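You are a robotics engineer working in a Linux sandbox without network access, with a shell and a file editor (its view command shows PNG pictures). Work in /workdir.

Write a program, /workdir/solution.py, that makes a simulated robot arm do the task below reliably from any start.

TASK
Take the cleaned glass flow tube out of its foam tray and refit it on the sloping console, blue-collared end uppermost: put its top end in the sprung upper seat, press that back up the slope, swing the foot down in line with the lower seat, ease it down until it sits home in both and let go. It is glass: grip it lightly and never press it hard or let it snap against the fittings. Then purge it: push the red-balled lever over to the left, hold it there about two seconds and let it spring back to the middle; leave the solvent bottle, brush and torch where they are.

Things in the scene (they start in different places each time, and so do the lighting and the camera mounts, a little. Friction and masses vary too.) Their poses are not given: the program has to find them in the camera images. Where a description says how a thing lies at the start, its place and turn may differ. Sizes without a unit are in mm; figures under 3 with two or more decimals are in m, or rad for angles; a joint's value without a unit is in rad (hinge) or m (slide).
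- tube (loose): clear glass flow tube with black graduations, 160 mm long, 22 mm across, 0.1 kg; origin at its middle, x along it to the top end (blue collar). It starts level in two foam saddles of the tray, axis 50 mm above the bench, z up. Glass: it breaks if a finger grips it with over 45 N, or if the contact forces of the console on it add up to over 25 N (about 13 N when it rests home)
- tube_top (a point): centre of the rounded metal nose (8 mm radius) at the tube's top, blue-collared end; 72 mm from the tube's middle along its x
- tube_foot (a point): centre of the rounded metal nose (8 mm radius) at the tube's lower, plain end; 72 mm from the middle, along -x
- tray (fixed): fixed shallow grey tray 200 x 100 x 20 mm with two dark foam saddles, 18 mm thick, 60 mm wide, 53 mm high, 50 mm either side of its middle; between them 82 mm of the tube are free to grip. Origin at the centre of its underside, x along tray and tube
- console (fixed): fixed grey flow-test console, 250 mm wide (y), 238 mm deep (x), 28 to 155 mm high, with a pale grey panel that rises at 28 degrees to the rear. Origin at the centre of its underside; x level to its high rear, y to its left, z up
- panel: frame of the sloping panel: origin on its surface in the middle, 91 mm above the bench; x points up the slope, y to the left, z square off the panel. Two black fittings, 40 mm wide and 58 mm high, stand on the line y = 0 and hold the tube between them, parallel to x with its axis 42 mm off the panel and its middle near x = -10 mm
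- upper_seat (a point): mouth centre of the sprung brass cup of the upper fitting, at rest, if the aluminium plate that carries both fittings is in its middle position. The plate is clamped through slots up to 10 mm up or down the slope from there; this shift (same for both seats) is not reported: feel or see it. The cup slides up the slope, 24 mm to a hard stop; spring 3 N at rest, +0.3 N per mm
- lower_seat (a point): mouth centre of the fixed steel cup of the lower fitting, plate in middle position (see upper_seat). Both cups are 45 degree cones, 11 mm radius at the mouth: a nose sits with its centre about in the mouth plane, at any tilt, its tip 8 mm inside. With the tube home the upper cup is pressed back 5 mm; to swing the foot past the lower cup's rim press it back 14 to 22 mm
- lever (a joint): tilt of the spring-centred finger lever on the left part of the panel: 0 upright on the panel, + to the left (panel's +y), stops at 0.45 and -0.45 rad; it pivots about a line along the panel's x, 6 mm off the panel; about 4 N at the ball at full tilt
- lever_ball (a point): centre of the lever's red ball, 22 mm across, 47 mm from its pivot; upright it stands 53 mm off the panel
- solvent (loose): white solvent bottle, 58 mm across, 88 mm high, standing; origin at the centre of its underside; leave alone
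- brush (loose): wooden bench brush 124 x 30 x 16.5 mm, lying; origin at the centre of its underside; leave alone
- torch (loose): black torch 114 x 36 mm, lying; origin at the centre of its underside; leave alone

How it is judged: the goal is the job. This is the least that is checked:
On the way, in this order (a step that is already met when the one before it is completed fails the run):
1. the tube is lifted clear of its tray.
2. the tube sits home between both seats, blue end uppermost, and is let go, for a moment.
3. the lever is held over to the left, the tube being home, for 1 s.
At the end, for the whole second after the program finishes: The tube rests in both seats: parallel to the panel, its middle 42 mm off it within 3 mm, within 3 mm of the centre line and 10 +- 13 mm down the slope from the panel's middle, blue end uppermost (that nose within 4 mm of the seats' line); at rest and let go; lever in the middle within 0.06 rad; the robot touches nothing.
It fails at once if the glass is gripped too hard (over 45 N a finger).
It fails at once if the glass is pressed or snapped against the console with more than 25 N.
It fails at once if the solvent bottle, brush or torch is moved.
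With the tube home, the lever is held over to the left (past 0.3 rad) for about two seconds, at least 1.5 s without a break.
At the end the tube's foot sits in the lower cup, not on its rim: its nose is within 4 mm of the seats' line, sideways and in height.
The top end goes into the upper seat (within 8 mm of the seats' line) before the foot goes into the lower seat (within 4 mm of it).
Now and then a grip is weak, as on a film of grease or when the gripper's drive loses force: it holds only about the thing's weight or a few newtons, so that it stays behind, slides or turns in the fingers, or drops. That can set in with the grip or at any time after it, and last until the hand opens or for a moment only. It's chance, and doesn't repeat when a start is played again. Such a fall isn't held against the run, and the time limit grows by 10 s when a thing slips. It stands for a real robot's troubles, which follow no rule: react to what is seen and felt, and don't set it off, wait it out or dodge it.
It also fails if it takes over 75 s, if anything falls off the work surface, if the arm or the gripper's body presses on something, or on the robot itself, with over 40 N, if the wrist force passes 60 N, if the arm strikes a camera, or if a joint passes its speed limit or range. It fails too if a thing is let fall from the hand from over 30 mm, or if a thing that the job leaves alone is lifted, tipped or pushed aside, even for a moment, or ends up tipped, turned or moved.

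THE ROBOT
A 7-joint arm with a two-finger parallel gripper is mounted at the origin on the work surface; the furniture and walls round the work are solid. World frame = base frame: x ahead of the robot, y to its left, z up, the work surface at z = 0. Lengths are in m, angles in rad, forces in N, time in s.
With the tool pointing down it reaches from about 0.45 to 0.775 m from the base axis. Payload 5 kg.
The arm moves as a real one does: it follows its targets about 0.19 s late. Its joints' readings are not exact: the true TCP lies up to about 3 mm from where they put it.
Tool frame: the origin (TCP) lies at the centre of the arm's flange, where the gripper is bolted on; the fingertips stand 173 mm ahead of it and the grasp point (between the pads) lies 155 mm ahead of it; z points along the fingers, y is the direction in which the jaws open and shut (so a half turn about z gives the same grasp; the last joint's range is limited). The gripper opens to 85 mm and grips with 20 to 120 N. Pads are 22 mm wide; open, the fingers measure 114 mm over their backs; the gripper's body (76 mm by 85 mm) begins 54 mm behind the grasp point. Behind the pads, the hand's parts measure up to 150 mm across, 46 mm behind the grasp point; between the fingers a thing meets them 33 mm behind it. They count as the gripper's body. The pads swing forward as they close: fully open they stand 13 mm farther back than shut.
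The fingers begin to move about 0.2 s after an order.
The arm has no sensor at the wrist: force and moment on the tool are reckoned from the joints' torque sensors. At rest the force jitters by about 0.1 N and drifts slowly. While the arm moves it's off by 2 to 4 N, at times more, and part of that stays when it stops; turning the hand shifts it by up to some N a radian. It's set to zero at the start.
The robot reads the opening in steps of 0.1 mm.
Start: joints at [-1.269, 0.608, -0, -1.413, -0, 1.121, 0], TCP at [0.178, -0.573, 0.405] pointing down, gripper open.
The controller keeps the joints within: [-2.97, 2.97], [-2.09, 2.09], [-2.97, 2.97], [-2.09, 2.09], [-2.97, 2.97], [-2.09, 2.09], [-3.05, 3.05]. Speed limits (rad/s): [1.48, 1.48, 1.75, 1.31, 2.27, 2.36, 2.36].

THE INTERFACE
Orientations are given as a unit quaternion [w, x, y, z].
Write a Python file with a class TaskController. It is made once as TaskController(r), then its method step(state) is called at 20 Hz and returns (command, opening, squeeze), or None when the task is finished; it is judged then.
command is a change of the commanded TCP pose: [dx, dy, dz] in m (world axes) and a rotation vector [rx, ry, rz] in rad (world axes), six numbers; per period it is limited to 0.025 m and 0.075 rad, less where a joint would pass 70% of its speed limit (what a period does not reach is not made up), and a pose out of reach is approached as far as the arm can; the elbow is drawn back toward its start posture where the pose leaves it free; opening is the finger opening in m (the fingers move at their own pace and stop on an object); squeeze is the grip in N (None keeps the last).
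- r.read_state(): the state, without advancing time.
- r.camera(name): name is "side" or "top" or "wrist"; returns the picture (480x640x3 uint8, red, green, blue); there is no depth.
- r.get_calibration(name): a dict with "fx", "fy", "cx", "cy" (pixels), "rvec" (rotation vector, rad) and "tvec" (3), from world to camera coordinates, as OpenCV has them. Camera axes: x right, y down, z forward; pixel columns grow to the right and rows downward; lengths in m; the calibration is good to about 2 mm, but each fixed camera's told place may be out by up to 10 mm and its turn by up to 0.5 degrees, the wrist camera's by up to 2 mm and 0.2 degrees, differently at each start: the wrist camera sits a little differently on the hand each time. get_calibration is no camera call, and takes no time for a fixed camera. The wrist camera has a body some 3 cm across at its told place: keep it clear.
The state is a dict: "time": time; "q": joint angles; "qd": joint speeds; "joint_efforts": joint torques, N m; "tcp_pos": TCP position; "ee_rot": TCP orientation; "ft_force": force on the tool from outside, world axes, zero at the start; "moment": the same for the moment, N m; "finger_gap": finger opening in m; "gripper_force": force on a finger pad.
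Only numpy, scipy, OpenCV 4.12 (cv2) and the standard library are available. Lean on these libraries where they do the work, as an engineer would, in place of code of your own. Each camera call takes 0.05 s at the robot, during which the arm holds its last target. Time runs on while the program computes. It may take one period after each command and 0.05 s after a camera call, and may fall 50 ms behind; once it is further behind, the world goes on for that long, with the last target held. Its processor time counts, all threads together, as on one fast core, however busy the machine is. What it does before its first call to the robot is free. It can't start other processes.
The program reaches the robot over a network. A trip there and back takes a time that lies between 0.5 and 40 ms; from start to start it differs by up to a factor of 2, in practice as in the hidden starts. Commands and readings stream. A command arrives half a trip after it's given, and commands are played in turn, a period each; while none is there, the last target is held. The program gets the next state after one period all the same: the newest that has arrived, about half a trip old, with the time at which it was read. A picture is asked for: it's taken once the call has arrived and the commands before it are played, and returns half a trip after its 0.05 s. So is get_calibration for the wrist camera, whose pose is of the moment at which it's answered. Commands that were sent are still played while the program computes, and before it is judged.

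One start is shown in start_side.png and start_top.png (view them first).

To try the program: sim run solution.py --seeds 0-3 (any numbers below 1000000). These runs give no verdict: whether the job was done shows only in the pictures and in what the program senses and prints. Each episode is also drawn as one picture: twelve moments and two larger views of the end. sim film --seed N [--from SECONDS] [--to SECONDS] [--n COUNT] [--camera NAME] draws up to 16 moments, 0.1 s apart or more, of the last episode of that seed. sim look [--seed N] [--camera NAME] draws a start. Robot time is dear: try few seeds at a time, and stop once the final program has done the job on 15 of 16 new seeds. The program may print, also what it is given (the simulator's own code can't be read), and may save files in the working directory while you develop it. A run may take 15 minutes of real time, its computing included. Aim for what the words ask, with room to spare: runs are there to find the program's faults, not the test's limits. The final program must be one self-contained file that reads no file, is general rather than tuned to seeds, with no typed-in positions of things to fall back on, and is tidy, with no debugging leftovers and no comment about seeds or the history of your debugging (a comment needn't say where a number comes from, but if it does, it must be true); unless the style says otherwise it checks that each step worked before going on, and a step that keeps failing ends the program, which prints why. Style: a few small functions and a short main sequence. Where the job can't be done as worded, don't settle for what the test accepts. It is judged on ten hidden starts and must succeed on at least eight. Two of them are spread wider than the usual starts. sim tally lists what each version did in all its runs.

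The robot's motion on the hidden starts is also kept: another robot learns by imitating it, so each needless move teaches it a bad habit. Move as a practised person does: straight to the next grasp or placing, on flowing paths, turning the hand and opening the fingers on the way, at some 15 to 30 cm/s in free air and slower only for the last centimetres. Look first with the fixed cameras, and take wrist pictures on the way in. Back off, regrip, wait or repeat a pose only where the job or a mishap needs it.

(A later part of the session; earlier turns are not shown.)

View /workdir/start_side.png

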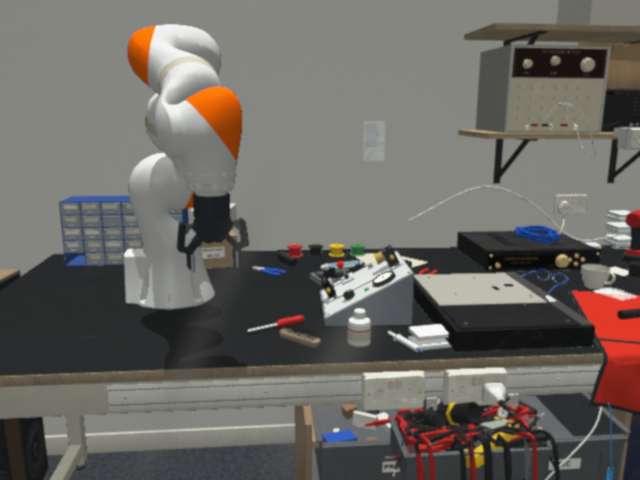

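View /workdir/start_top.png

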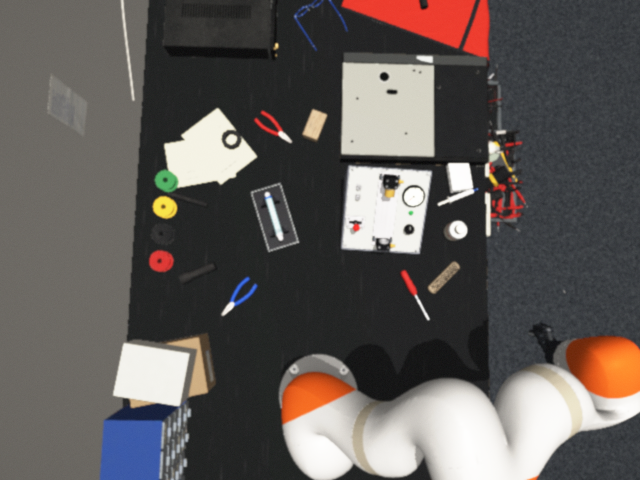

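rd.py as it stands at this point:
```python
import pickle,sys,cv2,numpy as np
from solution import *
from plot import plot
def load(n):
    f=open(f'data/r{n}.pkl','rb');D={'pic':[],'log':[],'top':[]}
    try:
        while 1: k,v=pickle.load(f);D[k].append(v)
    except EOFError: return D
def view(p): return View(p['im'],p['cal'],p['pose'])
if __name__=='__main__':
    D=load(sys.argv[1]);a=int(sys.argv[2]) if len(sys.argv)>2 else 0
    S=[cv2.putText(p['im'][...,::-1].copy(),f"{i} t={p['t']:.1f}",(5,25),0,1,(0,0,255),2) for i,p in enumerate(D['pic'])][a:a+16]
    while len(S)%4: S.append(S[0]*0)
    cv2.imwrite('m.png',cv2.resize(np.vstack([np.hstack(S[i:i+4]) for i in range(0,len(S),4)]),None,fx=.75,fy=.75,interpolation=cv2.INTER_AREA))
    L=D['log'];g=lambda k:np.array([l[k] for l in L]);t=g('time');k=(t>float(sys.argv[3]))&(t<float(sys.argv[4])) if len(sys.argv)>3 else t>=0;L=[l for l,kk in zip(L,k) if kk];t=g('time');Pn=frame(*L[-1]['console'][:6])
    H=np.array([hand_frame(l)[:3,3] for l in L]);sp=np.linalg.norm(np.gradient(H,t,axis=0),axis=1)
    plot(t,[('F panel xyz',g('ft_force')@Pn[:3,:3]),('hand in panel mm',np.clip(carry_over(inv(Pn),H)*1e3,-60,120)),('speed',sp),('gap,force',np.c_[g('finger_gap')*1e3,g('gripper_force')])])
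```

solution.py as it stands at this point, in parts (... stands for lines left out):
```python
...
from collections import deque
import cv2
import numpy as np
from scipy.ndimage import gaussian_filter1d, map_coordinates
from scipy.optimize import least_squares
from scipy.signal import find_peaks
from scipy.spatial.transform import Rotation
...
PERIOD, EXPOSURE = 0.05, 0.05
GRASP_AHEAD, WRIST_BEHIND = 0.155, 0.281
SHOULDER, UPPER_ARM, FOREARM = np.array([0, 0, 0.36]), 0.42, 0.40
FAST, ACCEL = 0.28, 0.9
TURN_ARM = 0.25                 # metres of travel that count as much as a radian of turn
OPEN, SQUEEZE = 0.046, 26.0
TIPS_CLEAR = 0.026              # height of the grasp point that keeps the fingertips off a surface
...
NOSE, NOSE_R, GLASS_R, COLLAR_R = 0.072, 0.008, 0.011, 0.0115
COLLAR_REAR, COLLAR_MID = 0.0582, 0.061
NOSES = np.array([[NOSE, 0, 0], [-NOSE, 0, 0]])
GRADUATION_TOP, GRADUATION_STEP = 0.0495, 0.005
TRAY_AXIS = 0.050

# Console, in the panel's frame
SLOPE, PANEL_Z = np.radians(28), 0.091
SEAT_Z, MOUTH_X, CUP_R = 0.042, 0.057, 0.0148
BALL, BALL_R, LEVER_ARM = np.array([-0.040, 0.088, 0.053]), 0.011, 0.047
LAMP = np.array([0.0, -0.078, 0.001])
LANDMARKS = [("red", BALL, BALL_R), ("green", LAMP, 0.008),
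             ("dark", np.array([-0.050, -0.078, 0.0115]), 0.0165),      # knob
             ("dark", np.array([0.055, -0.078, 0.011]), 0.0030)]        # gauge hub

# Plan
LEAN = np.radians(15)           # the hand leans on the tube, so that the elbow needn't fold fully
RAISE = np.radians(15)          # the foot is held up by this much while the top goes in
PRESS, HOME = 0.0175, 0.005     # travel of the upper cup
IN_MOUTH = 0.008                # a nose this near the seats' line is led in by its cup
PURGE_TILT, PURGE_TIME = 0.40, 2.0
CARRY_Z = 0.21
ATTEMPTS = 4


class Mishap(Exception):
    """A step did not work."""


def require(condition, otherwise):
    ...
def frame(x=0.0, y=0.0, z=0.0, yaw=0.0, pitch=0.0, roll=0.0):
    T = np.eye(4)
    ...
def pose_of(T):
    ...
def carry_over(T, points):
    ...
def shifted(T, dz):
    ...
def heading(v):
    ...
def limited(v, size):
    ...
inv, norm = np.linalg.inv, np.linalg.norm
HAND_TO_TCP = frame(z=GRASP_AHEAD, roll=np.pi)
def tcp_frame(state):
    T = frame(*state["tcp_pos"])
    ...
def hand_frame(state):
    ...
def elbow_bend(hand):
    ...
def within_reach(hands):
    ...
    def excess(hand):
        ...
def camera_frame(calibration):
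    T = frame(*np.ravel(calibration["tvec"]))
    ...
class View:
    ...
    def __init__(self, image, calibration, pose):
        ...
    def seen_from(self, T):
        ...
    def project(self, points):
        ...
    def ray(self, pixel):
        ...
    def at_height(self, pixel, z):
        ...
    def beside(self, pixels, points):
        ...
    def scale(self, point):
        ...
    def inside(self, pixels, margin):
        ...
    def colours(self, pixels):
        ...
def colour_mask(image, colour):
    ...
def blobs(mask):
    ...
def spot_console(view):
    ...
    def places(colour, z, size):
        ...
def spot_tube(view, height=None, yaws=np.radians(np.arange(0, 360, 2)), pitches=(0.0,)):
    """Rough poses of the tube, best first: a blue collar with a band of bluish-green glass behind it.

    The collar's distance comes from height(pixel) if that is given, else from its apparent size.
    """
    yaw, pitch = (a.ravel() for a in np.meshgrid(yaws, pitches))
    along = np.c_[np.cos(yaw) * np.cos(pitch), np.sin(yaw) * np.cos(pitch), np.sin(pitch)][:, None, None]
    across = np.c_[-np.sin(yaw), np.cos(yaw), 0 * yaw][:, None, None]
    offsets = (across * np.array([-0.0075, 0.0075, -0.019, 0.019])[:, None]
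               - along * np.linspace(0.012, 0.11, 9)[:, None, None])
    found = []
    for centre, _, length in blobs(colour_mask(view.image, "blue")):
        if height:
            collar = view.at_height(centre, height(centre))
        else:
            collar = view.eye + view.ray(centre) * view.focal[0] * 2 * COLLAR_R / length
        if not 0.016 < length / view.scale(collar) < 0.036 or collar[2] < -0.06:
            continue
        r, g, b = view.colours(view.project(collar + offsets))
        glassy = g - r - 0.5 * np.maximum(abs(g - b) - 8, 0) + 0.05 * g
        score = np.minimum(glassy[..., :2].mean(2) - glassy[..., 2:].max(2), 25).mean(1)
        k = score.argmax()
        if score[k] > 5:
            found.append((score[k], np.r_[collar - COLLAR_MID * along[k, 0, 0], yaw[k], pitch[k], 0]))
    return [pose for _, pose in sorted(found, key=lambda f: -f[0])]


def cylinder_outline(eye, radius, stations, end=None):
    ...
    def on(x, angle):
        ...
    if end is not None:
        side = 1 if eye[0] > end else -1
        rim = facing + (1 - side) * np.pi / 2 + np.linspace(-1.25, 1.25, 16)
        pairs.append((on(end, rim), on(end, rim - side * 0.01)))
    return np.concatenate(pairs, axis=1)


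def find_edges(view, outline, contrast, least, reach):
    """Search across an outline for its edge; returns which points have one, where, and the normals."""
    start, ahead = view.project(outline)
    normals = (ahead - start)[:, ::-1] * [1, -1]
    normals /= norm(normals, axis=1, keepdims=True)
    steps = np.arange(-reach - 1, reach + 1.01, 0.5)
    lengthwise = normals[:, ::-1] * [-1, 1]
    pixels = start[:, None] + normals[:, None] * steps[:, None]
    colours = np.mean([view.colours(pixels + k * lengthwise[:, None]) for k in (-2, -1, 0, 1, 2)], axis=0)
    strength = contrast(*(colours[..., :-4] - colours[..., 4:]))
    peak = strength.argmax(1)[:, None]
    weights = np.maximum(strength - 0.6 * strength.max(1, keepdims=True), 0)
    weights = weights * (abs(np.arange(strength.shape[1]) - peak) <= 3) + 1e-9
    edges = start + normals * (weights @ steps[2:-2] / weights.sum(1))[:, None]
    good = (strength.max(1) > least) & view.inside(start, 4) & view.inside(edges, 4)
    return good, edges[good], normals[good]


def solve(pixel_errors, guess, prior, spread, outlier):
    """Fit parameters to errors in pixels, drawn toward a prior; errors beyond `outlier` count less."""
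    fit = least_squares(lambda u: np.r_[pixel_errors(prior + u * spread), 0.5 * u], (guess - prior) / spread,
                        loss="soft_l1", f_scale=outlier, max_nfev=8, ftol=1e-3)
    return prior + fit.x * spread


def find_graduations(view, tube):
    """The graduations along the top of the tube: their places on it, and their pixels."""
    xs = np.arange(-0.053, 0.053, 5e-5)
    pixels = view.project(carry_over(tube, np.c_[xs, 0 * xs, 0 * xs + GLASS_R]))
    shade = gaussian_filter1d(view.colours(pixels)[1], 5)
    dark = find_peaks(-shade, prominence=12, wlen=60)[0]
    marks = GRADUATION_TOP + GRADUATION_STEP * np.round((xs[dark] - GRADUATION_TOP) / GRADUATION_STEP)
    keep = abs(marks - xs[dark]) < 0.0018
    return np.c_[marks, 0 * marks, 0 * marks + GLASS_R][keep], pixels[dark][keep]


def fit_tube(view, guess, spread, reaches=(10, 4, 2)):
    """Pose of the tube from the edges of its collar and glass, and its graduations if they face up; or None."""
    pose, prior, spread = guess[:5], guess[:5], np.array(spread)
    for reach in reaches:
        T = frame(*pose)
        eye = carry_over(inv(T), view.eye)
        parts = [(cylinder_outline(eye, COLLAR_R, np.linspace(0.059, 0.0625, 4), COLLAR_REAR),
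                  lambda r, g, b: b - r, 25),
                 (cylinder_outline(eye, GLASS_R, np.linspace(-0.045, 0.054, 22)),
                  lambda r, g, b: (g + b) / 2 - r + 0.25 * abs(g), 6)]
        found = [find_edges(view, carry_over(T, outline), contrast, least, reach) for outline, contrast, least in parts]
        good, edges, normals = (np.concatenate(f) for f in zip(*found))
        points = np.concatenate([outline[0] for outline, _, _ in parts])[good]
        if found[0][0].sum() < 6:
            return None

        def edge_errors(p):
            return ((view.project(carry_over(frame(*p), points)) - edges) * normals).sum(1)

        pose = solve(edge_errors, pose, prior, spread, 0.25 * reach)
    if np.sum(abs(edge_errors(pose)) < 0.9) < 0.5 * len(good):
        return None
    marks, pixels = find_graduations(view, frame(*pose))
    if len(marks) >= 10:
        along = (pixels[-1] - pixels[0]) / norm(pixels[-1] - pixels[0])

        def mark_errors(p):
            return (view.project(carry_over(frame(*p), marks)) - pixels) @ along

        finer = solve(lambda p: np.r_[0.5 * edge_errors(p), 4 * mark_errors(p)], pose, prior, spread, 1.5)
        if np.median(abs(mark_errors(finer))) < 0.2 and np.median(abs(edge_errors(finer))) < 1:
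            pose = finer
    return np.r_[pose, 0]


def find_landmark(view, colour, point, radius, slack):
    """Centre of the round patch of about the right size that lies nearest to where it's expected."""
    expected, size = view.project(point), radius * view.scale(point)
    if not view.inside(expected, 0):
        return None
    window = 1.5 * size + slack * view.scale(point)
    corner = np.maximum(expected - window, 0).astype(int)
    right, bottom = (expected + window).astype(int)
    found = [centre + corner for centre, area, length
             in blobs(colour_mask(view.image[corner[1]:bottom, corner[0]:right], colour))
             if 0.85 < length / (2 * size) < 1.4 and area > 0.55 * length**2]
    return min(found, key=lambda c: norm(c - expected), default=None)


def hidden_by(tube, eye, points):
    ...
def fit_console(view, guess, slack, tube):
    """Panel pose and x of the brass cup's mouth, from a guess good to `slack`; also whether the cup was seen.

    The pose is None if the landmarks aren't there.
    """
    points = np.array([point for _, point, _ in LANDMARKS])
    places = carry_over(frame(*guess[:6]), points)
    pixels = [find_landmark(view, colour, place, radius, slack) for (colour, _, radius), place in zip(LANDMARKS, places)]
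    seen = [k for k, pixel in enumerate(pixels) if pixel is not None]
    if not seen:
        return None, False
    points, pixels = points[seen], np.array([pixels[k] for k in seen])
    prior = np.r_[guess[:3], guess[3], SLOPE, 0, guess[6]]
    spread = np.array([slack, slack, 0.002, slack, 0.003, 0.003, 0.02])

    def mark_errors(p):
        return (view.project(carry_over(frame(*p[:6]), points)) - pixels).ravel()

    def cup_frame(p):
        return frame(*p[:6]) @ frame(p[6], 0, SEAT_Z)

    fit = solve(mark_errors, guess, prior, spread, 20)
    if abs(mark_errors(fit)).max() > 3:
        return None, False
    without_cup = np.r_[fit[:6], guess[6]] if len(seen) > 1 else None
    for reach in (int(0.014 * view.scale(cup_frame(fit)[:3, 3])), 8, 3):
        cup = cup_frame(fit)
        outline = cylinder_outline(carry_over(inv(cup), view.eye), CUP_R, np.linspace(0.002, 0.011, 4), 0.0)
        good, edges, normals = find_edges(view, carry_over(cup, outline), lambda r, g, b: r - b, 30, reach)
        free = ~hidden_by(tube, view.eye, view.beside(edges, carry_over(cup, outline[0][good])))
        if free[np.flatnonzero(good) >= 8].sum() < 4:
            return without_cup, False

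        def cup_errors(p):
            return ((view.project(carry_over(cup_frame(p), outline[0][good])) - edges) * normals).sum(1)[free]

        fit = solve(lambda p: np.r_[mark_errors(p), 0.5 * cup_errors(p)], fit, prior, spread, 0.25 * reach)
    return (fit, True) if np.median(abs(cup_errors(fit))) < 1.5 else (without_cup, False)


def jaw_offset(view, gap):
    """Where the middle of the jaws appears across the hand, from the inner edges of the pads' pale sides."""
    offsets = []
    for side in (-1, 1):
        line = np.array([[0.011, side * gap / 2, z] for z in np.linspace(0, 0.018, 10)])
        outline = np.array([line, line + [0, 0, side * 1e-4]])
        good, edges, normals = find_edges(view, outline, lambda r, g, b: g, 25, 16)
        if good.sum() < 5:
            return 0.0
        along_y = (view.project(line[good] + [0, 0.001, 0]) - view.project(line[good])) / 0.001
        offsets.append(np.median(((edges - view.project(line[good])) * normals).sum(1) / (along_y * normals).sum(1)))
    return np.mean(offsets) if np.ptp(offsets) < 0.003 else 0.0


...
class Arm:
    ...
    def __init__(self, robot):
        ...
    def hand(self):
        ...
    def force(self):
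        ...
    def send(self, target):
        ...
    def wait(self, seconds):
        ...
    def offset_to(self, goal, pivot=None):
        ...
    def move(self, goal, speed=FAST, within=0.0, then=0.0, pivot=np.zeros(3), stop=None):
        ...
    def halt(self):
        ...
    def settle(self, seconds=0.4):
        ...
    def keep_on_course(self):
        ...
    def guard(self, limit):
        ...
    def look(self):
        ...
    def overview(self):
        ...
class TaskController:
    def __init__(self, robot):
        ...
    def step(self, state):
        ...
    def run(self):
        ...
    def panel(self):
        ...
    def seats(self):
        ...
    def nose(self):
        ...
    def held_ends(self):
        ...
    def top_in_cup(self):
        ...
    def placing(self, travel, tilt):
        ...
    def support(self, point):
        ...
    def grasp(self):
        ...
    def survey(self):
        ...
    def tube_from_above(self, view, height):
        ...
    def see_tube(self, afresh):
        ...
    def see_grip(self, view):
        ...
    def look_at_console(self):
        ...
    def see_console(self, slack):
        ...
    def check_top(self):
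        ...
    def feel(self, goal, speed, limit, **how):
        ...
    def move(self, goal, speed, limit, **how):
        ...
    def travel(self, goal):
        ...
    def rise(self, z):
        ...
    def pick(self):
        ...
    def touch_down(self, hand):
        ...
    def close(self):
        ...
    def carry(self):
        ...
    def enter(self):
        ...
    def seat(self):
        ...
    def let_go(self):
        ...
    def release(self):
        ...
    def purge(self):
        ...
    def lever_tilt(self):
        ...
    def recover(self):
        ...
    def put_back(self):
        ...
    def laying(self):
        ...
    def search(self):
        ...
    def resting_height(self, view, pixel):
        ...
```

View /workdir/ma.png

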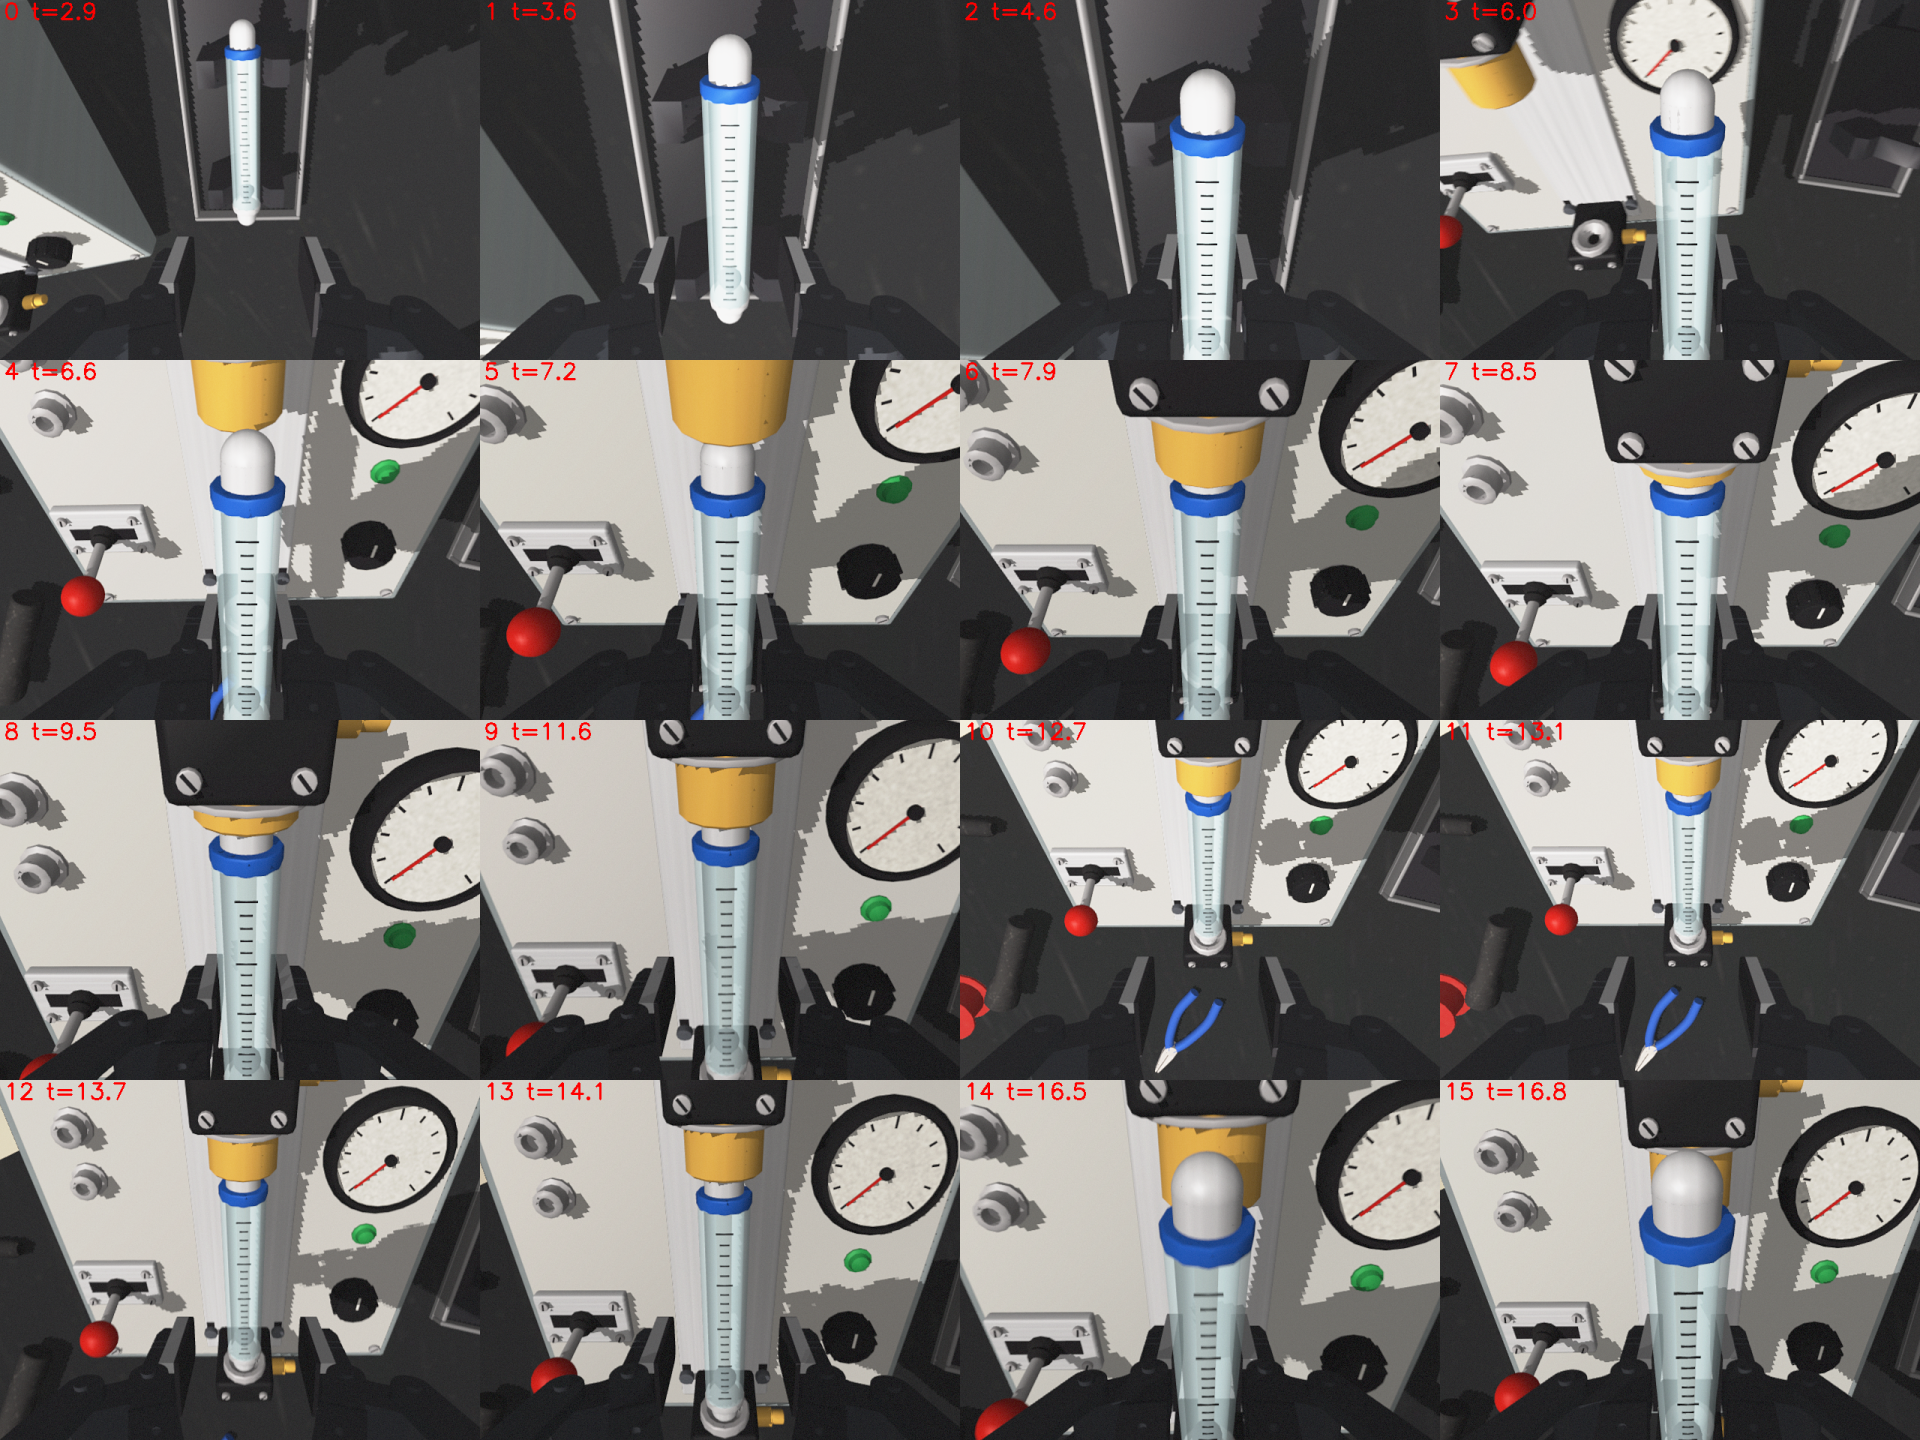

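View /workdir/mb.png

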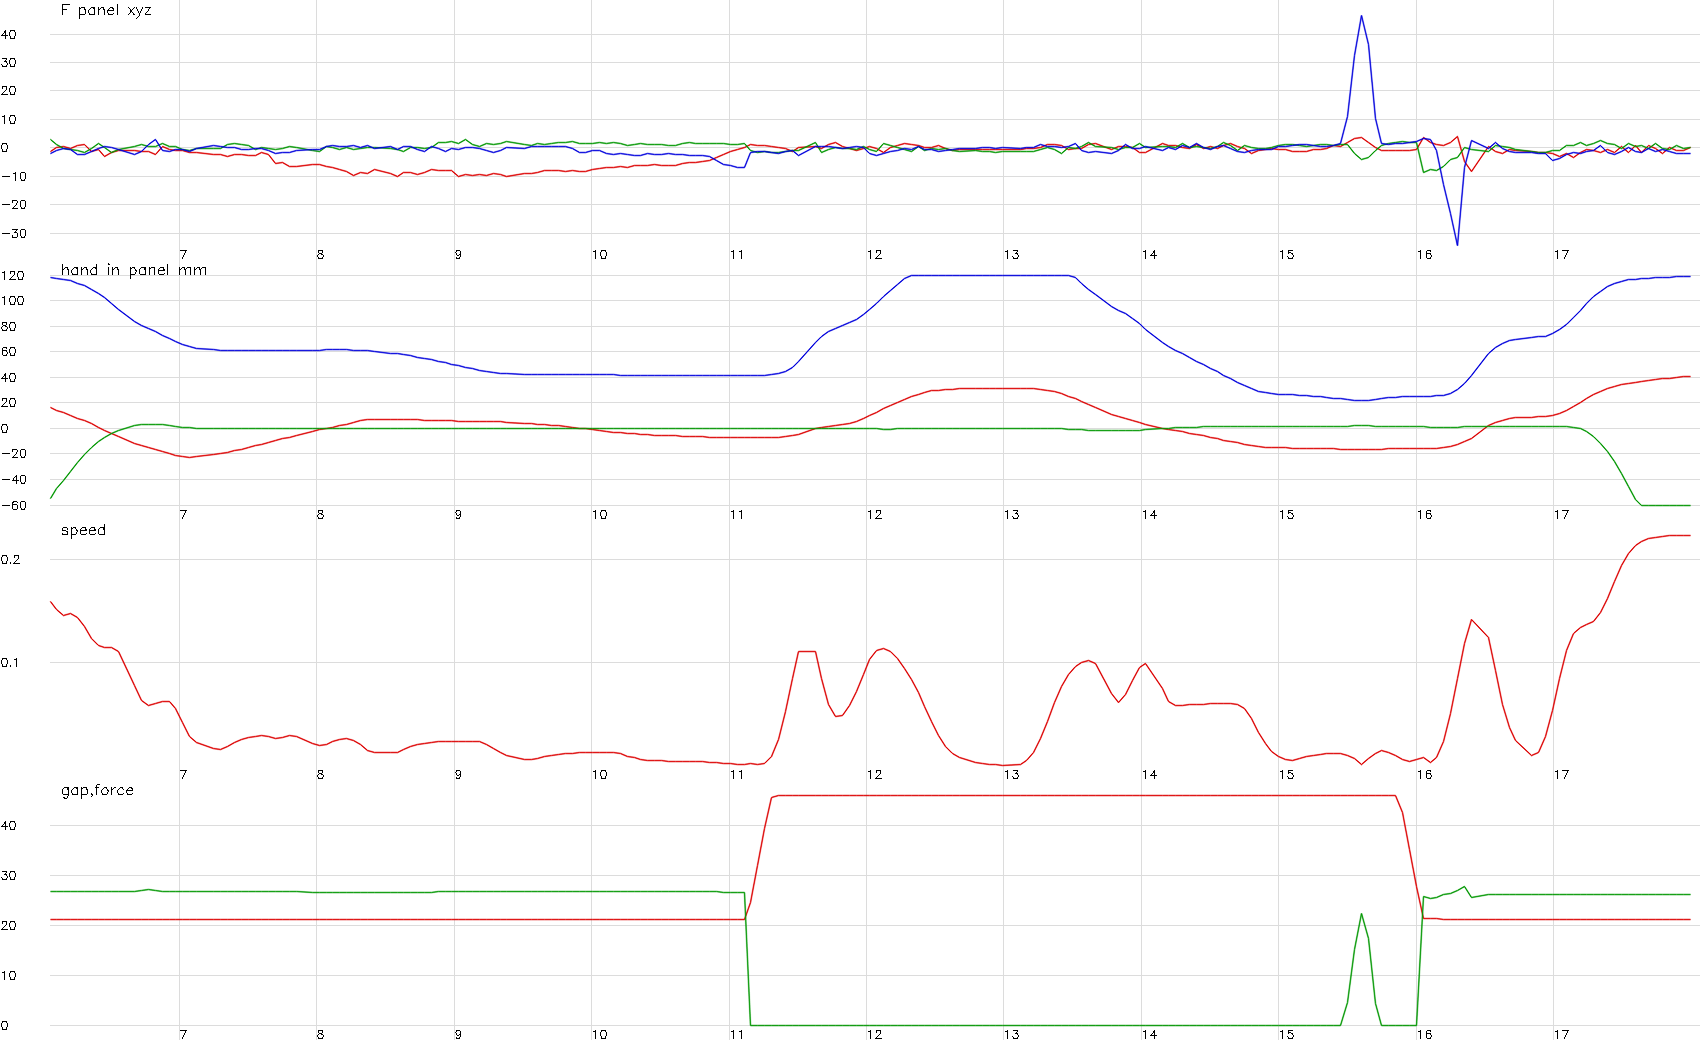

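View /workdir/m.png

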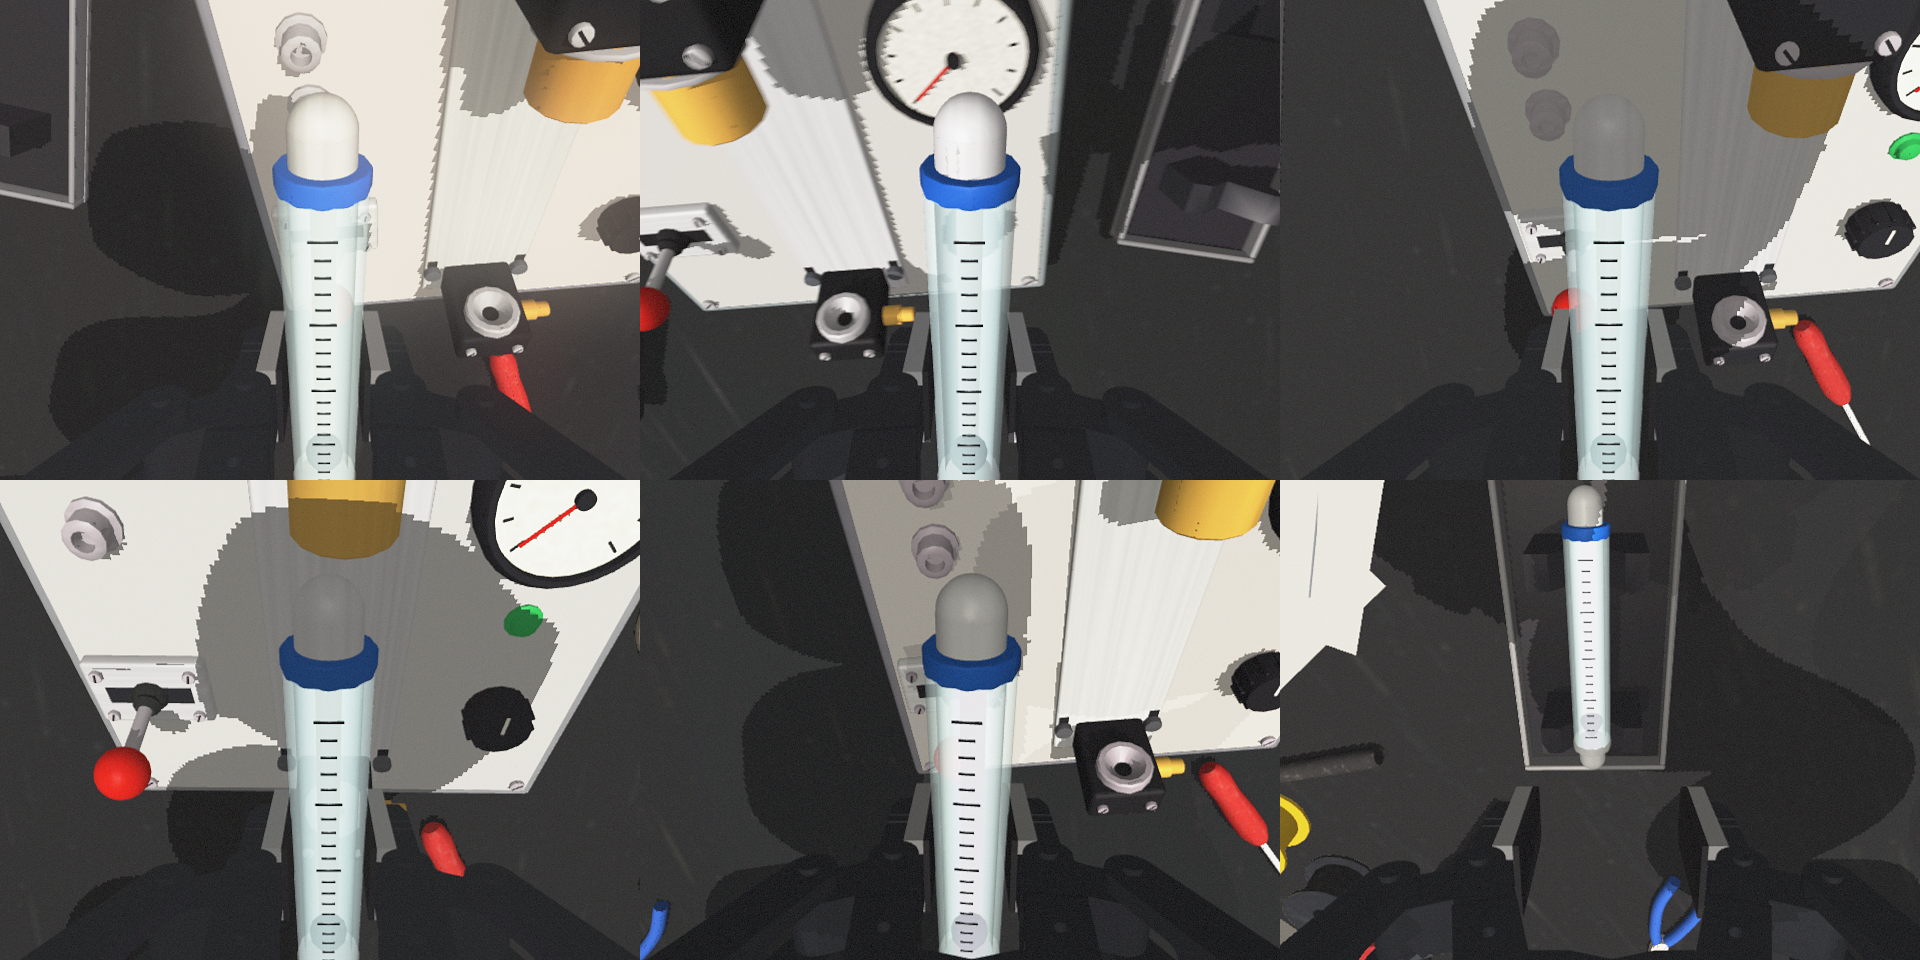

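```bash
cd /workdir; python3 - <<'E'
from rd import *
np.set_printoptions(linewidth=250,precision=1,suppress=True)
D=load(3)
print(D['pic'][9]['im'][260,280:380:2].T);print(D['pic'][0]['im'][150,296:356].T)
v=view(D['pic'][0]);g=spot_tube(v);print(g[0]*1e3,fit_tube(v,g[0],[0.02, 0.02, 0.02, 0.1, 0.003])*1e3)
v=view(D['pic'][1]);g=spot_tube(v);print(g[0]*1e3,fit_tube(v,g[0],[0.02, 0.02, 0.02, 0.1, 0.003])*1e3)
p=load(7)['pic'][0];v=View(p['im'],p['cal'],p['mount'])
for side in (-1,1):
    line = np.array([[0.011, side * .023, z] for z in np.linspace(0, 0.018, 10)])
    g,e,n=find_edges(v,np.array([line, line + [0, 0, side * 1e-4]]),lambda r,g,b:g,25,16);print(side,g.sum(),((e-v.project(line[g]))*n).sum(1).round(1))
print(p['im'][340,200:260,1])
E
```

```text
[[204 197 200 201 203 175 188 189 196 165 141 148 154 163 166 174 177 180 183 180 180 148 151 153 157 154 154 149 157 171 203 199 197 194 186 183 165 153 140 118 116 107 101 111 109 112 116 118 114 117]
 [200 196 197 199 200 184 199 201 209 177 151 159 168 176 178 191 192 197 198 196 191 160 161 163 169 167 163 161 170 183 218 216 215 210 205 200 181 169 154 125 125 111 104 112 113 112 115 114 112 115]
 [198 193 195 196 199 182 195 200 207 178 153 162 168 178 181 189 193 198 195 191 191 159 159 162 169 163 163 157 167 184 219 215 216 212 203 201 183 168 154 125 121 111 106 109 109 110 114 117 114 114]]
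[[ 74  75  73  75  74  75  72  72 119 165 187 195 196 176 170 177 195 207 213 217 223 230 219 232 235 235 230 229 227 227 220 218 220 223 221 218 234 240 236 234 230 228 223 219 203 179 131 108 106  95  77  48  41  39  36  39  34  36  35  37]
 [ 72  69  70  76  74  72  72  68 128 180 203 213 216 194 188 197 214 222 226 231 234 240 229 234 237 238 236 235 235 235 229 227 230 232 232 228 243 245 244 243 241 239 235 233 221 196 148 118 115 102  85  51  39  34  38  38  38  40  36  36]
 [ 75  74  73  76  76  76  74  68 128 181 204 211 215 196 188 197 214 224 227 231 235 240 230 235 237 238 235 234 234 234 228 226 228 231 231 226 243 245 244 243 241 239 236 234 223 200 147 117 117 106  85  50  43  38  34  41  36  41  34  37]]
[ 508.8  -75.2   55.7 5829.4    0.     0. ] [ 502.1  -71.    22.2 5839.3    0.2    0. ]
[ 508.9  -73.2   54.9 5829.4    0.     0. ] [ 508.4  -73.9   51.2 5841.9    4.3    0. ]
-1 10 [ -9.7 -10.  -10.1 -10.2 -10.5 -10.5 -10.6 -10.8 -11.  -11.2]
1 10 [-1.8 -2.  -2.  -2.  -2.  -2.1 -2.2 -2.2 -2.3 -2.3]
[40 39 39 36 35 36 27 35 34 35 35 34 27 25 40 31 31 29 28 39 34 27 60 86 93 87 90 93 92 89 93 85 89 89 92 93 90 86 90 90 67 34 20 32 29 29 31 31 30 26 33 28 31 36 28 15 35 28 26 33]
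```

```bash
cd /workdir; cat > ed.py <<'E'
s=open('solution.py').read()
def rep(a,b):
    global s
    assert s.count(a)==1,(s.count(a),a); s=s.replace(a,b)
def between(a,b,new):
    global s
    i=s.index(a);j=s.index(b,i);s=s[:i]+new+s[j:]
def save(): open('solution.py','w').write(s)
E
cat ed.py - > e1.py <<'E'
between("def find_edges(","def solve(",'''def find_edges(view, outline, material, reach):
    """Search across an outline for where a material ends; returns which points have an edge, where, and the normals."""
    tone, least = TONES[material]
    start, ahead = view.project(outline)
    lengthwise = (ahead - start) / norm(ahead - start, axis=1, keepdims=True)
    normals = lengthwise[:, ::-1] * [1, -1]
    steps = np.arange(-reach - 1.5, reach + 1.51, 0.5)
    pixels = start[:, None] + normals[:, None] * steps[:, None]
    band = pixels + np.arange(-3, 4)[:, None, None, None] * lengthwise[:, None]
    profile = gaussian_filter1d(tone(*np.mean(view.colours(band), axis=1)), 1)
    strength = profile[:, :-6] - profile[:, 6:]
    weights = np.maximum(strength - 0.6 * strength.max(1, keepdims=True), 0)
    weights = weights * (abs(np.arange(strength.shape[1]) - strength.argmax(1)[:, None]) <= 5) + 1e-12
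    edges = start + normals * (weights @ steps[3:-3] / weights.sum(1))[:, None]
    good = (strength.max(1) > least) & view.inside(start, 5) & view.inside(edges, 5)
    return good, edges[good], normals[good]


''')
rep("# Plan\n",'''# Per material: a measure that is high on it in light and shade alike, and the least step that is an edge
TONES = {"collar": (lambda r, g, b: (b - r) / (b + 40), 0.15),
         "glass": (lambda r, g, b: ((g + b) / 2 - r) / (g + 60) + 0.002 * np.minimum(g, 100), 0.02),
         "brass": (lambda r, g, b: (r - b) / (r + 40), 0.18),
         "pad": (lambda r, g, b: g, 18)}

# Plan
''')
between("def find_graduations(","def find_landmark",'''def find_graduations(view, tube):
    """The graduations along the top of the tube, counted from the collar: their places on it, and their pixels."""
    xs = np.arange(0.053, -0.056, -5e-5)
    pixels = view.project(carry_over(tube, np.c_[xs, 0 * xs, 0 * xs + GLASS_R]))
    shade = gaussian_filter1d(view.colours(pixels)[1], 5)
    marks, seen, last = [], [], (GRADUATION_TOP + GRADUATION_STEP,) * 2
    for k in find_peaks(-shade, prominence=12, wlen=60)[0]:
        count = (last[0] - xs[k]) / GRADUATION_STEP
        if count > 0.5 and abs(count - round(count)) < 0.3:
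            last = xs[k], last[1] - round(count) * GRADUATION_STEP
            marks.append([last[1], 0, GLASS_R])
            seen.append(k)
    return np.array(marks), pixels[seen]


def fit_tube(view, guess, spread, reaches=(10, 4, 2)):
    """Pose of the tube from the edges of its collar and glass, and its graduations if they face up; or None."""
    pose, prior, spread = guess[:5], guess[:5], np.array(spread)
    for reach in reaches:
        T = frame(*pose)
        eye = carry_over(inv(T), view.eye)
        collar = cylinder_outline(eye, COLLAR_R, np.linspace(0.0595, 0.062, 5), COLLAR_REAR)
        glass = cylinder_outline(eye, GLASS_R, np.linspace(-0.045, 0.054, 22))
        found = [find_edges(view, carry_over(T, collar), "collar", reach),
                 find_edges(view, carry_over(T, glass), "glass", reach)]
        good, edges, normals = (np.concatenate(f) for f in zip(*found))
        points = np.r_[collar[0], glass[0]][good]
        if found[0][0].sum() < 8:
            return None

        def edge_errors(p):
            return ((view.project(carry_over(frame(*p), points)) - edges) * normals).sum(1)

        pose = solve(edge_errors, pose, prior, spread, 0.2 * reach)
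    marks, pixels = find_graduations(view, frame(*pose))
    if len(marks) >= 10:
        along = (pixels[-1] - pixels[0]) / norm(pixels[-1] - pixels[0])

        def mark_errors(p):
            return (view.project(carry_over(frame(*p), marks)) - pixels) @ along

        finer = solve(lambda p: np.r_[0.5 * edge_errors(p), 4 * mark_errors(p)], pose, prior, spread, 1.5)
        if np.median(abs(mark_errors(finer))) < 0.2 and np.median(abs(edge_errors(finer))) < 1.5:
            if DBG: print('[grad]', end='')
            return np.r_[finer, 0]
    return np.r_[pose, 0] if np.sum(abs(edge_errors(pose)) < 1.2) > 0.55 * len(good) else None


''')
rep("lambda r, g, b: r - b, 30, reach",'"brass", reach');rep("lambda r, g, b: g, 25, 16",'"pad", 18');rep("np.ptp(offsets) < 0.003","np.ptp(offsets) < 0.007")
rep("0.057, 0.0148","0.057, 0.015");rep("ATTEMPTS = 4","ATTEMPTS = 4\nDBG = 1")
save()
E
python3 e1.py; cat > t11.py <<'E'
from rd import *
import time,solution
np.set_printoptions(precision=1,suppress=True,linewidth=220)
for n in (2,3,4,5,6,7):
    D=load(n);P=D['pic'];L=D['log'];print('run',n)
    at=lambda t:[l for l in L if l['time']<t-.06][-1]
    for i in (0,1):
        v=view(P[i]);g=spot_tube(v);r=fit_tube(v,g[0],[0.02, 0.02, 0.02, 0.1, 0.003]);print(i,r is not None and r*1e3,end=' ')
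    print(jaw_offset(View(P[0]['im'],P[0]['cal'],P[0]['mount']),.046)*1e3)
    con=at(P[4]['t'])['console'].copy();g=np.array([0,0,0,0,.26,0])
    for i in range(2,9):
        q=P[i];t=time.process_time();vh=View(q['im'],q['cal'],q['mount']);g=fit_tube(vh,g,[.01,.003,.01,.01,.2],(6,2));tube=q['pose']@inv(q['mount'])@frame(*g)
        fg=solution.find_graduations;solution.find_graduations=lambda *a:([],[]);g2=fit_tube(vh,g,[.01,.003,.01,.01,.2],(6,2));solution.find_graduations=fg
        print(i,g*1e3,'edges only',g2 is not None and (g2-g)[[0,2,4]]*1e3,end=' ')
        if i<4: print();continue
        top=carry_over(inv(frame(*con[:6])@frame(con[6],0,SEAT_Z))@tube,NOSES)
        r,ok=fit_console(view(q),con+np.r_[np.zeros(6),max(0,top[0,0])*(i>5)],.025 if i==4 else .004 if i==5 else .002,tube);print(r*1e3,ok,(carry_over(inv(frame(*r[:6])@frame(r[6],0,SEAT_Z))@tube,NOSES)*1e3)[0])
        if i<6:con=r
    S=frame(*con[:6])@frame(con[6],0,SEAT_Z)
    for i in (9,10,12,13,28) if n==3 else (9,):
        v=view(P[i]);r=fit_tube(v.seen_from(S),pose_of(frame(HOME-NOSE)),[0.01, 0.01, 0.005, 0.05, 0.05]);print('home',r is not None and carry_over(frame(*r),NOSES).ravel()*1e3,end='')
        g=spot_tube(v);r=fit_tube(v,g[0],[0.02, 0.02, 0.02, 0.1, 0.3],(12,8,4,2)) if g else None;print(' afresh',r is not None and carry_over(inv(S)@frame(*r),NOSES).ravel()*1e3)
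E
OMP_NUM_THREADS=1 python3 t11.py
```

```text
run 2
0 [ 517.4 -101.4   59.4  233.5   -0.4    0. ] [grad]1 [ 514.7 -100.2   52.2  233.5    0.2    0. ] -1.374803809273079
[grad]2 [  0.1  -0.   -0.2   0.9 261.3   0. ] edges only [ 0.  -0.  -1.8] 
[grad]3 [ -0.   -0.   -0.4   0.5 259.8   0. ] edges only [-0.4 -0.6 -8.5] 
[grad]4 [ -0.   -0.   -0.4  -0.1 259.6   0. ] edges only [ -0.5  -0.5 -13.5] [ 587.6  168.    94.7 -237.3  485.9    0.1   47.9] True [ 1.2 -5.3 36.9]
[grad]5 [ -0.   -0.   -0.4   0.3 259.4   0. ] edges only [-0.4 -0.8 -7.1] [ 587.5  168.1   95.1 -236.9  487.6   -1.    47.9] False [-13.   -0.3   1.3]
[grad]6 [ -0.2  -0.   -0.6   0.7 247.1   0. ] edges only [-0.3 -0.7 -4.7] [ 587.7  167.9   94.8 -237.7  483.8   -0.5   52.6] True [-0.6  0.  -0.3]
[grad]7 [ -0.2  -0.   -0.6   1.2 248.7   0. ] edges only [-0.3 -0.6 -7.4] [ 587.3  168.    94.8 -237.9  491.1   -1.6   63.9] False [ 0.4 -0.1 -1. ]
[grad]8 [ -0.2   0.   -0.5   6.4 251.6   0. ] edges only [-0.3 -0.9 -4.4] [ 586.8  168.4   93.8 -237.8  490.7    0.6   64.2] False [ 1.4  0.2 -0.3]
[grad]home [   4.2    0.5   -0.7 -139.8    0.6   -1.2] afresh False
run 3
[grad]0 [ 508.2  -75.6   50.5 5840.9    0.9    0. ] [grad]1 [ 508.2  -73.8   50.9 5841.6    0.8    0. ] -0.9631172860095306
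[grad]2 [  0.3  -0.    0.6  -0.8 264.8   0. ] edges only [-0.1 -0.3 -2.8] 
[grad]3 [  0.2   0.    0.4  -1.  263.    0. ] edges only [ -0.6  -0.9 -12.4] 
[grad]4 [ -0.   -0.    0.2  -1.  261.1   0. ] edges only [-0.4 -0.9 -6.3] [ 564.5  169.5   93.5 -200.5  489.6   -4.8   61.2] True [ 1.3 -2.4 30.3]
[grad]5 [  0.1  -0.    0.4  -1.5 263.    0. ] edges only [-0.5 -1.1 -6.4] [ 564.7  169.4   94.2 -201.8  487.5   -2.2   61.2] False [-13.3   0.6   1.2]
[grad]6 [ -0.1  -0.    0.1  -1.5 255.3   0. ] edges only [-0.2 -0.8 -3.7] [ 564.4  169.5   93.9 -201.   488.7   -5.6   65.7] True [-1.   0.  -0.6]
[grad]7 [ -0.1  -0.    0.1  -1.5 255.6   0. ] edges only [-0.3 -0.8 -5.5] [ 564.6  169.3   93.7 -203.6  490.    -6.    77.4] True [-0.5  0.2 -0.5]
[grad]8 [ -0.3  -0.   -0.1   4.2 254.6   0. ] edges only [-0.2 -0.6 -4.1] [ 563.9  169.8   92.9 -202.4  490.1    0.4   76.1] False [ 1.5  0.6 -0.6]
[grad]home [   3.8    0.8   -0.1 -140.2    0.7   -0.8] afresh False
home [   4.4   -0.3   -0.2 -137.3   -2.7  -26. ][grad] afresh [   3.1   -0.5   -2.  -140.9   -0.6   -2.2]
[grad]home [   3.9    0.1   -1.1 -140.1    0.    -2.1][grad] afresh [   4.1    0.1   -0.9 -139.9    0.    -2.1]
[grad]home [   3.3    0.7   -1.5 -140.7    0.7   -2. ] afresh False
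[grad]home [   4.     0.7    0.9 -140.     0.6    0.2] afresh False
run 4
0 [ 602.2  135.1   59.5 5945.2   -0.7    0. ] 1 [ 601.1  136.8   54.9 5945.5   -0.1    0. ] -0.8084599631213932
[grad]2 [ -0.3  -0.1  -0.7   0.6 259.5   0. ] edges only [-0.1 -0.  -3.9] 
[grad]3 [ -0.4  -0.   -0.9   0.6 258.4   0. ] edges only [-0.4 -0.5 -9.1] 
[grad]4 [ -0.5   0.   -1.    0.6 257.3   0. ] edges only [-0.2 -0.4 -7. ] [ 538.2 -184.    93.7   46.8  488.4   -5.6   59.5] True [-0.3  4.  36.5]
[grad]5 [ -0.5   0.   -0.9   0.4 257.8   0. ] edges only [-0.3 -0.6 -6.7] [ 538.8 -183.6   95.    44.3  487.1   -2.9   59.5] False [-10.6  -0.3   0.9]
[grad]6 [ -0.6   0.   -1.1   1.6 248.5   0. ] edges only [-0.1 -0.5 -3. ] [ 538.4 -183.6   94.6   45.9  487.2   -6.9   64.7] True [-1.   0.  -0.7]
[grad]7 [ -0.7   0.   -1.2  -0.1 248.3   0. ] edges only [-0.1 -0.3 -4.9] [ 538.9 -183.4   94.7   41.8  489.7   -8.5   75.3] False [ 0.1  0.1 -0.8]
[grad]8 [ -0.5   0.   -0.9   1.1 257.6   0. ] edges only [ -0.7  -1.  -13.6] [ 537.9 -183.6   94.1   44.2  489.2    0.1   75.5] False [ 1.3  0.8 -0.1]
[grad]home [   3.8    0.7   -0.5 -140.1    0.4   -0.8] afresh False
run 5
/workdir/solution.py:293: PeakPropertyWarning: some peaks have a prominence of 0
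  for k in find_peaks(-shade, prominence=12, wlen=60)[0]:
Traceback (most recent call last):
  File "/workdir/t11.py", line 8, in <module>
    v=view(P[i]);g=spot_tube(v);r=fit_tube(v,g[0],[0.02, 0.02, 0.02, 0.1, 0.003]);print(i,r is not None and r*1e3,end=' ')
                                             ~^^^
IndexError: list index out of range
```

```bash
cd /workdir; cat ed.py - > e1.py <<'E'
between("        glassy = g - r","    return [pose for _",'''        glassy = TONES["glass"][0](r, g, b) - 0.01 * np.maximum(abs(g - b) - 16, 0)
        score = np.clip(glassy[..., :2].mean(2) - glassy[..., 2:].max(2), -0.03, 0.15).mean(1)
        k = score.argmax()
        if DBG > 1: print('   cand', collar, score[k])
        if score[k] > 0.015:
            found.append((score[k], np.r_[collar - COLLAR_MID * along[k, 0, 0], yaw[k], pitch[k], 0]))
''')
rep("prominence=12, wlen=60","height=None, prominence=12")
rep("height=None, prominence=12","prominence=8")
rep("    shade = gaussian_filter1d(view.colours(pixels)[1], 5)\n","    shade = view.colours(pixels)[1]\n    darkness = gaussian_filter1d(shade, 25) - gaussian_filter1d(shade, 5)\n")
rep("find_peaks(-shade, prominence=8)","find_peaks(darkness, height=5, distance=60)")
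rep("    return (fit, True) if","    if DBG > 1: print(cup_errors(fit), mark_errors(fit))\n    return (fit, True) if")
save()
E
python3 e1.py; cat > t12.py <<'E'
from rd import *
import solution
solution.DBG=2
np.set_printoptions(precision=2,suppress=True,linewidth=220)
D=load(2);P=D['pic'];con=D['log'][170]['console']
for i,tr in ((4,0),(5,0),(6,.005),(7,.017),(8,.017)):
    q=P[i];tube=q['pose']@inv(q['mount'])@frame(0,0,0,0,.255);fit_console(view(q),con+np.r_[np.zeros(6),tr],.004,tube)
for n,i in ((5,0),(5,1),(2,9),(3,9)): print(n,i,spot_tube(view(load(n)['pic'][i])))
for n in range(2,8):
    t=load(n)['top'][0];print(spot_tube(View(t['im'],t['cal'],camera_frame(t['cal'])),lambda p:.05))
cv2.imwrite('m.png',np.hstack([load(5)['pic'][i]['im'][...,::-1] for i in (0,1)]+[load(4)['pic'][1]['im'][...,::-1]]))
E
python3 t12.py
```

View /workdir/m.png

```text
[ 0.57  0.58  0.56  0.57  0.6   0.61  0.67  0.59  1.5   1.5   0.53  0.49  0.13 -0.72 -0.52 -0.94 -0.82 -0.57 -0.67  0.18  0.28  0.77  1.31  0.89] [ 0.32 -0.17  0.13  0.   -0.55 -0.1 ]
[ 0.18  0.15  0.15  0.12  0.37  0.31  0.26  0.28  1.95  1.45  0.82  0.72  0.32 -5.19  0.21  0.1   0.06 -5.68 -5.    0.41  0.93  1.55  2.08] [ 0.33 -0.17  0.05 -0.35 -0.58  0.21]
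[ 1.77  1.32  0.96 -4.52 -5.09  0.86  0.87 -4.99 -4.02  1.08  1.51  1.97] [ 0.46 -0.04 -0.06  0.35 -0.8   0.42  0.06 -0.75]
   cand [0.62 0.1  0.06] 0.014865799868145275
   cand [0.35 0.2  0.03] 0.005491441113582758
5 0 []
   cand [0.62 0.1  0.06] 0.003545403001322639
5 1 []
   cand [0.6  0.16 0.15] 0.05498808233976052
2 9 [array([0.54, 0.18, 0.15, 6.04, 0.  , 0.  ])]
   cand [0.59 0.16 0.16] 0.04440755508243629
3 9 [array([0.53, 0.18, 0.16, 6.07, 0.  , 0.  ])]
   cand [ 0.58 -0.09  0.05] 0.1318128070498863
[array([ 0.52, -0.1 ,  0.05,  0.24,  0.  ,  0.  ])]
   cand [ 0.57 -0.1   0.05] 0.15
[array([ 0.52, -0.07,  0.05,  5.83,  0.  ,  0.  ])]
   cand [0.66 0.11 0.05] 0.0980691269647768
[array([0.6 , 0.13, 0.05, 5.97, 0.  , 0.  ])]
   cand [ 0.64 -0.47  0.05] 0.0450007230666593
   cand [0.62 0.11 0.05] 0.139003455616767
[array([0.56, 0.12, 0.05, 6.18, 0.  , 0.  ]), array([ 0.62, -0.53,  0.05,  1.33,  0.  ,  0.  ])]
   cand [ 0.56 -0.2   0.05] 0.13168044006021923
[array([ 0.5 , -0.18,  0.05,  5.93,  0.  ,  0.  ])]
   cand [0.66 0.15 0.05] 0.13006313477546255
   cand [-0.02  0.4   0.05] 0.017785446337847056
[array([0.61, 0.18, 0.05, 5.83, 0.  , 0.  ]), array([-0.08,  0.4 ,  0.05,  0.03,  0.  ,  0.  ])]
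```

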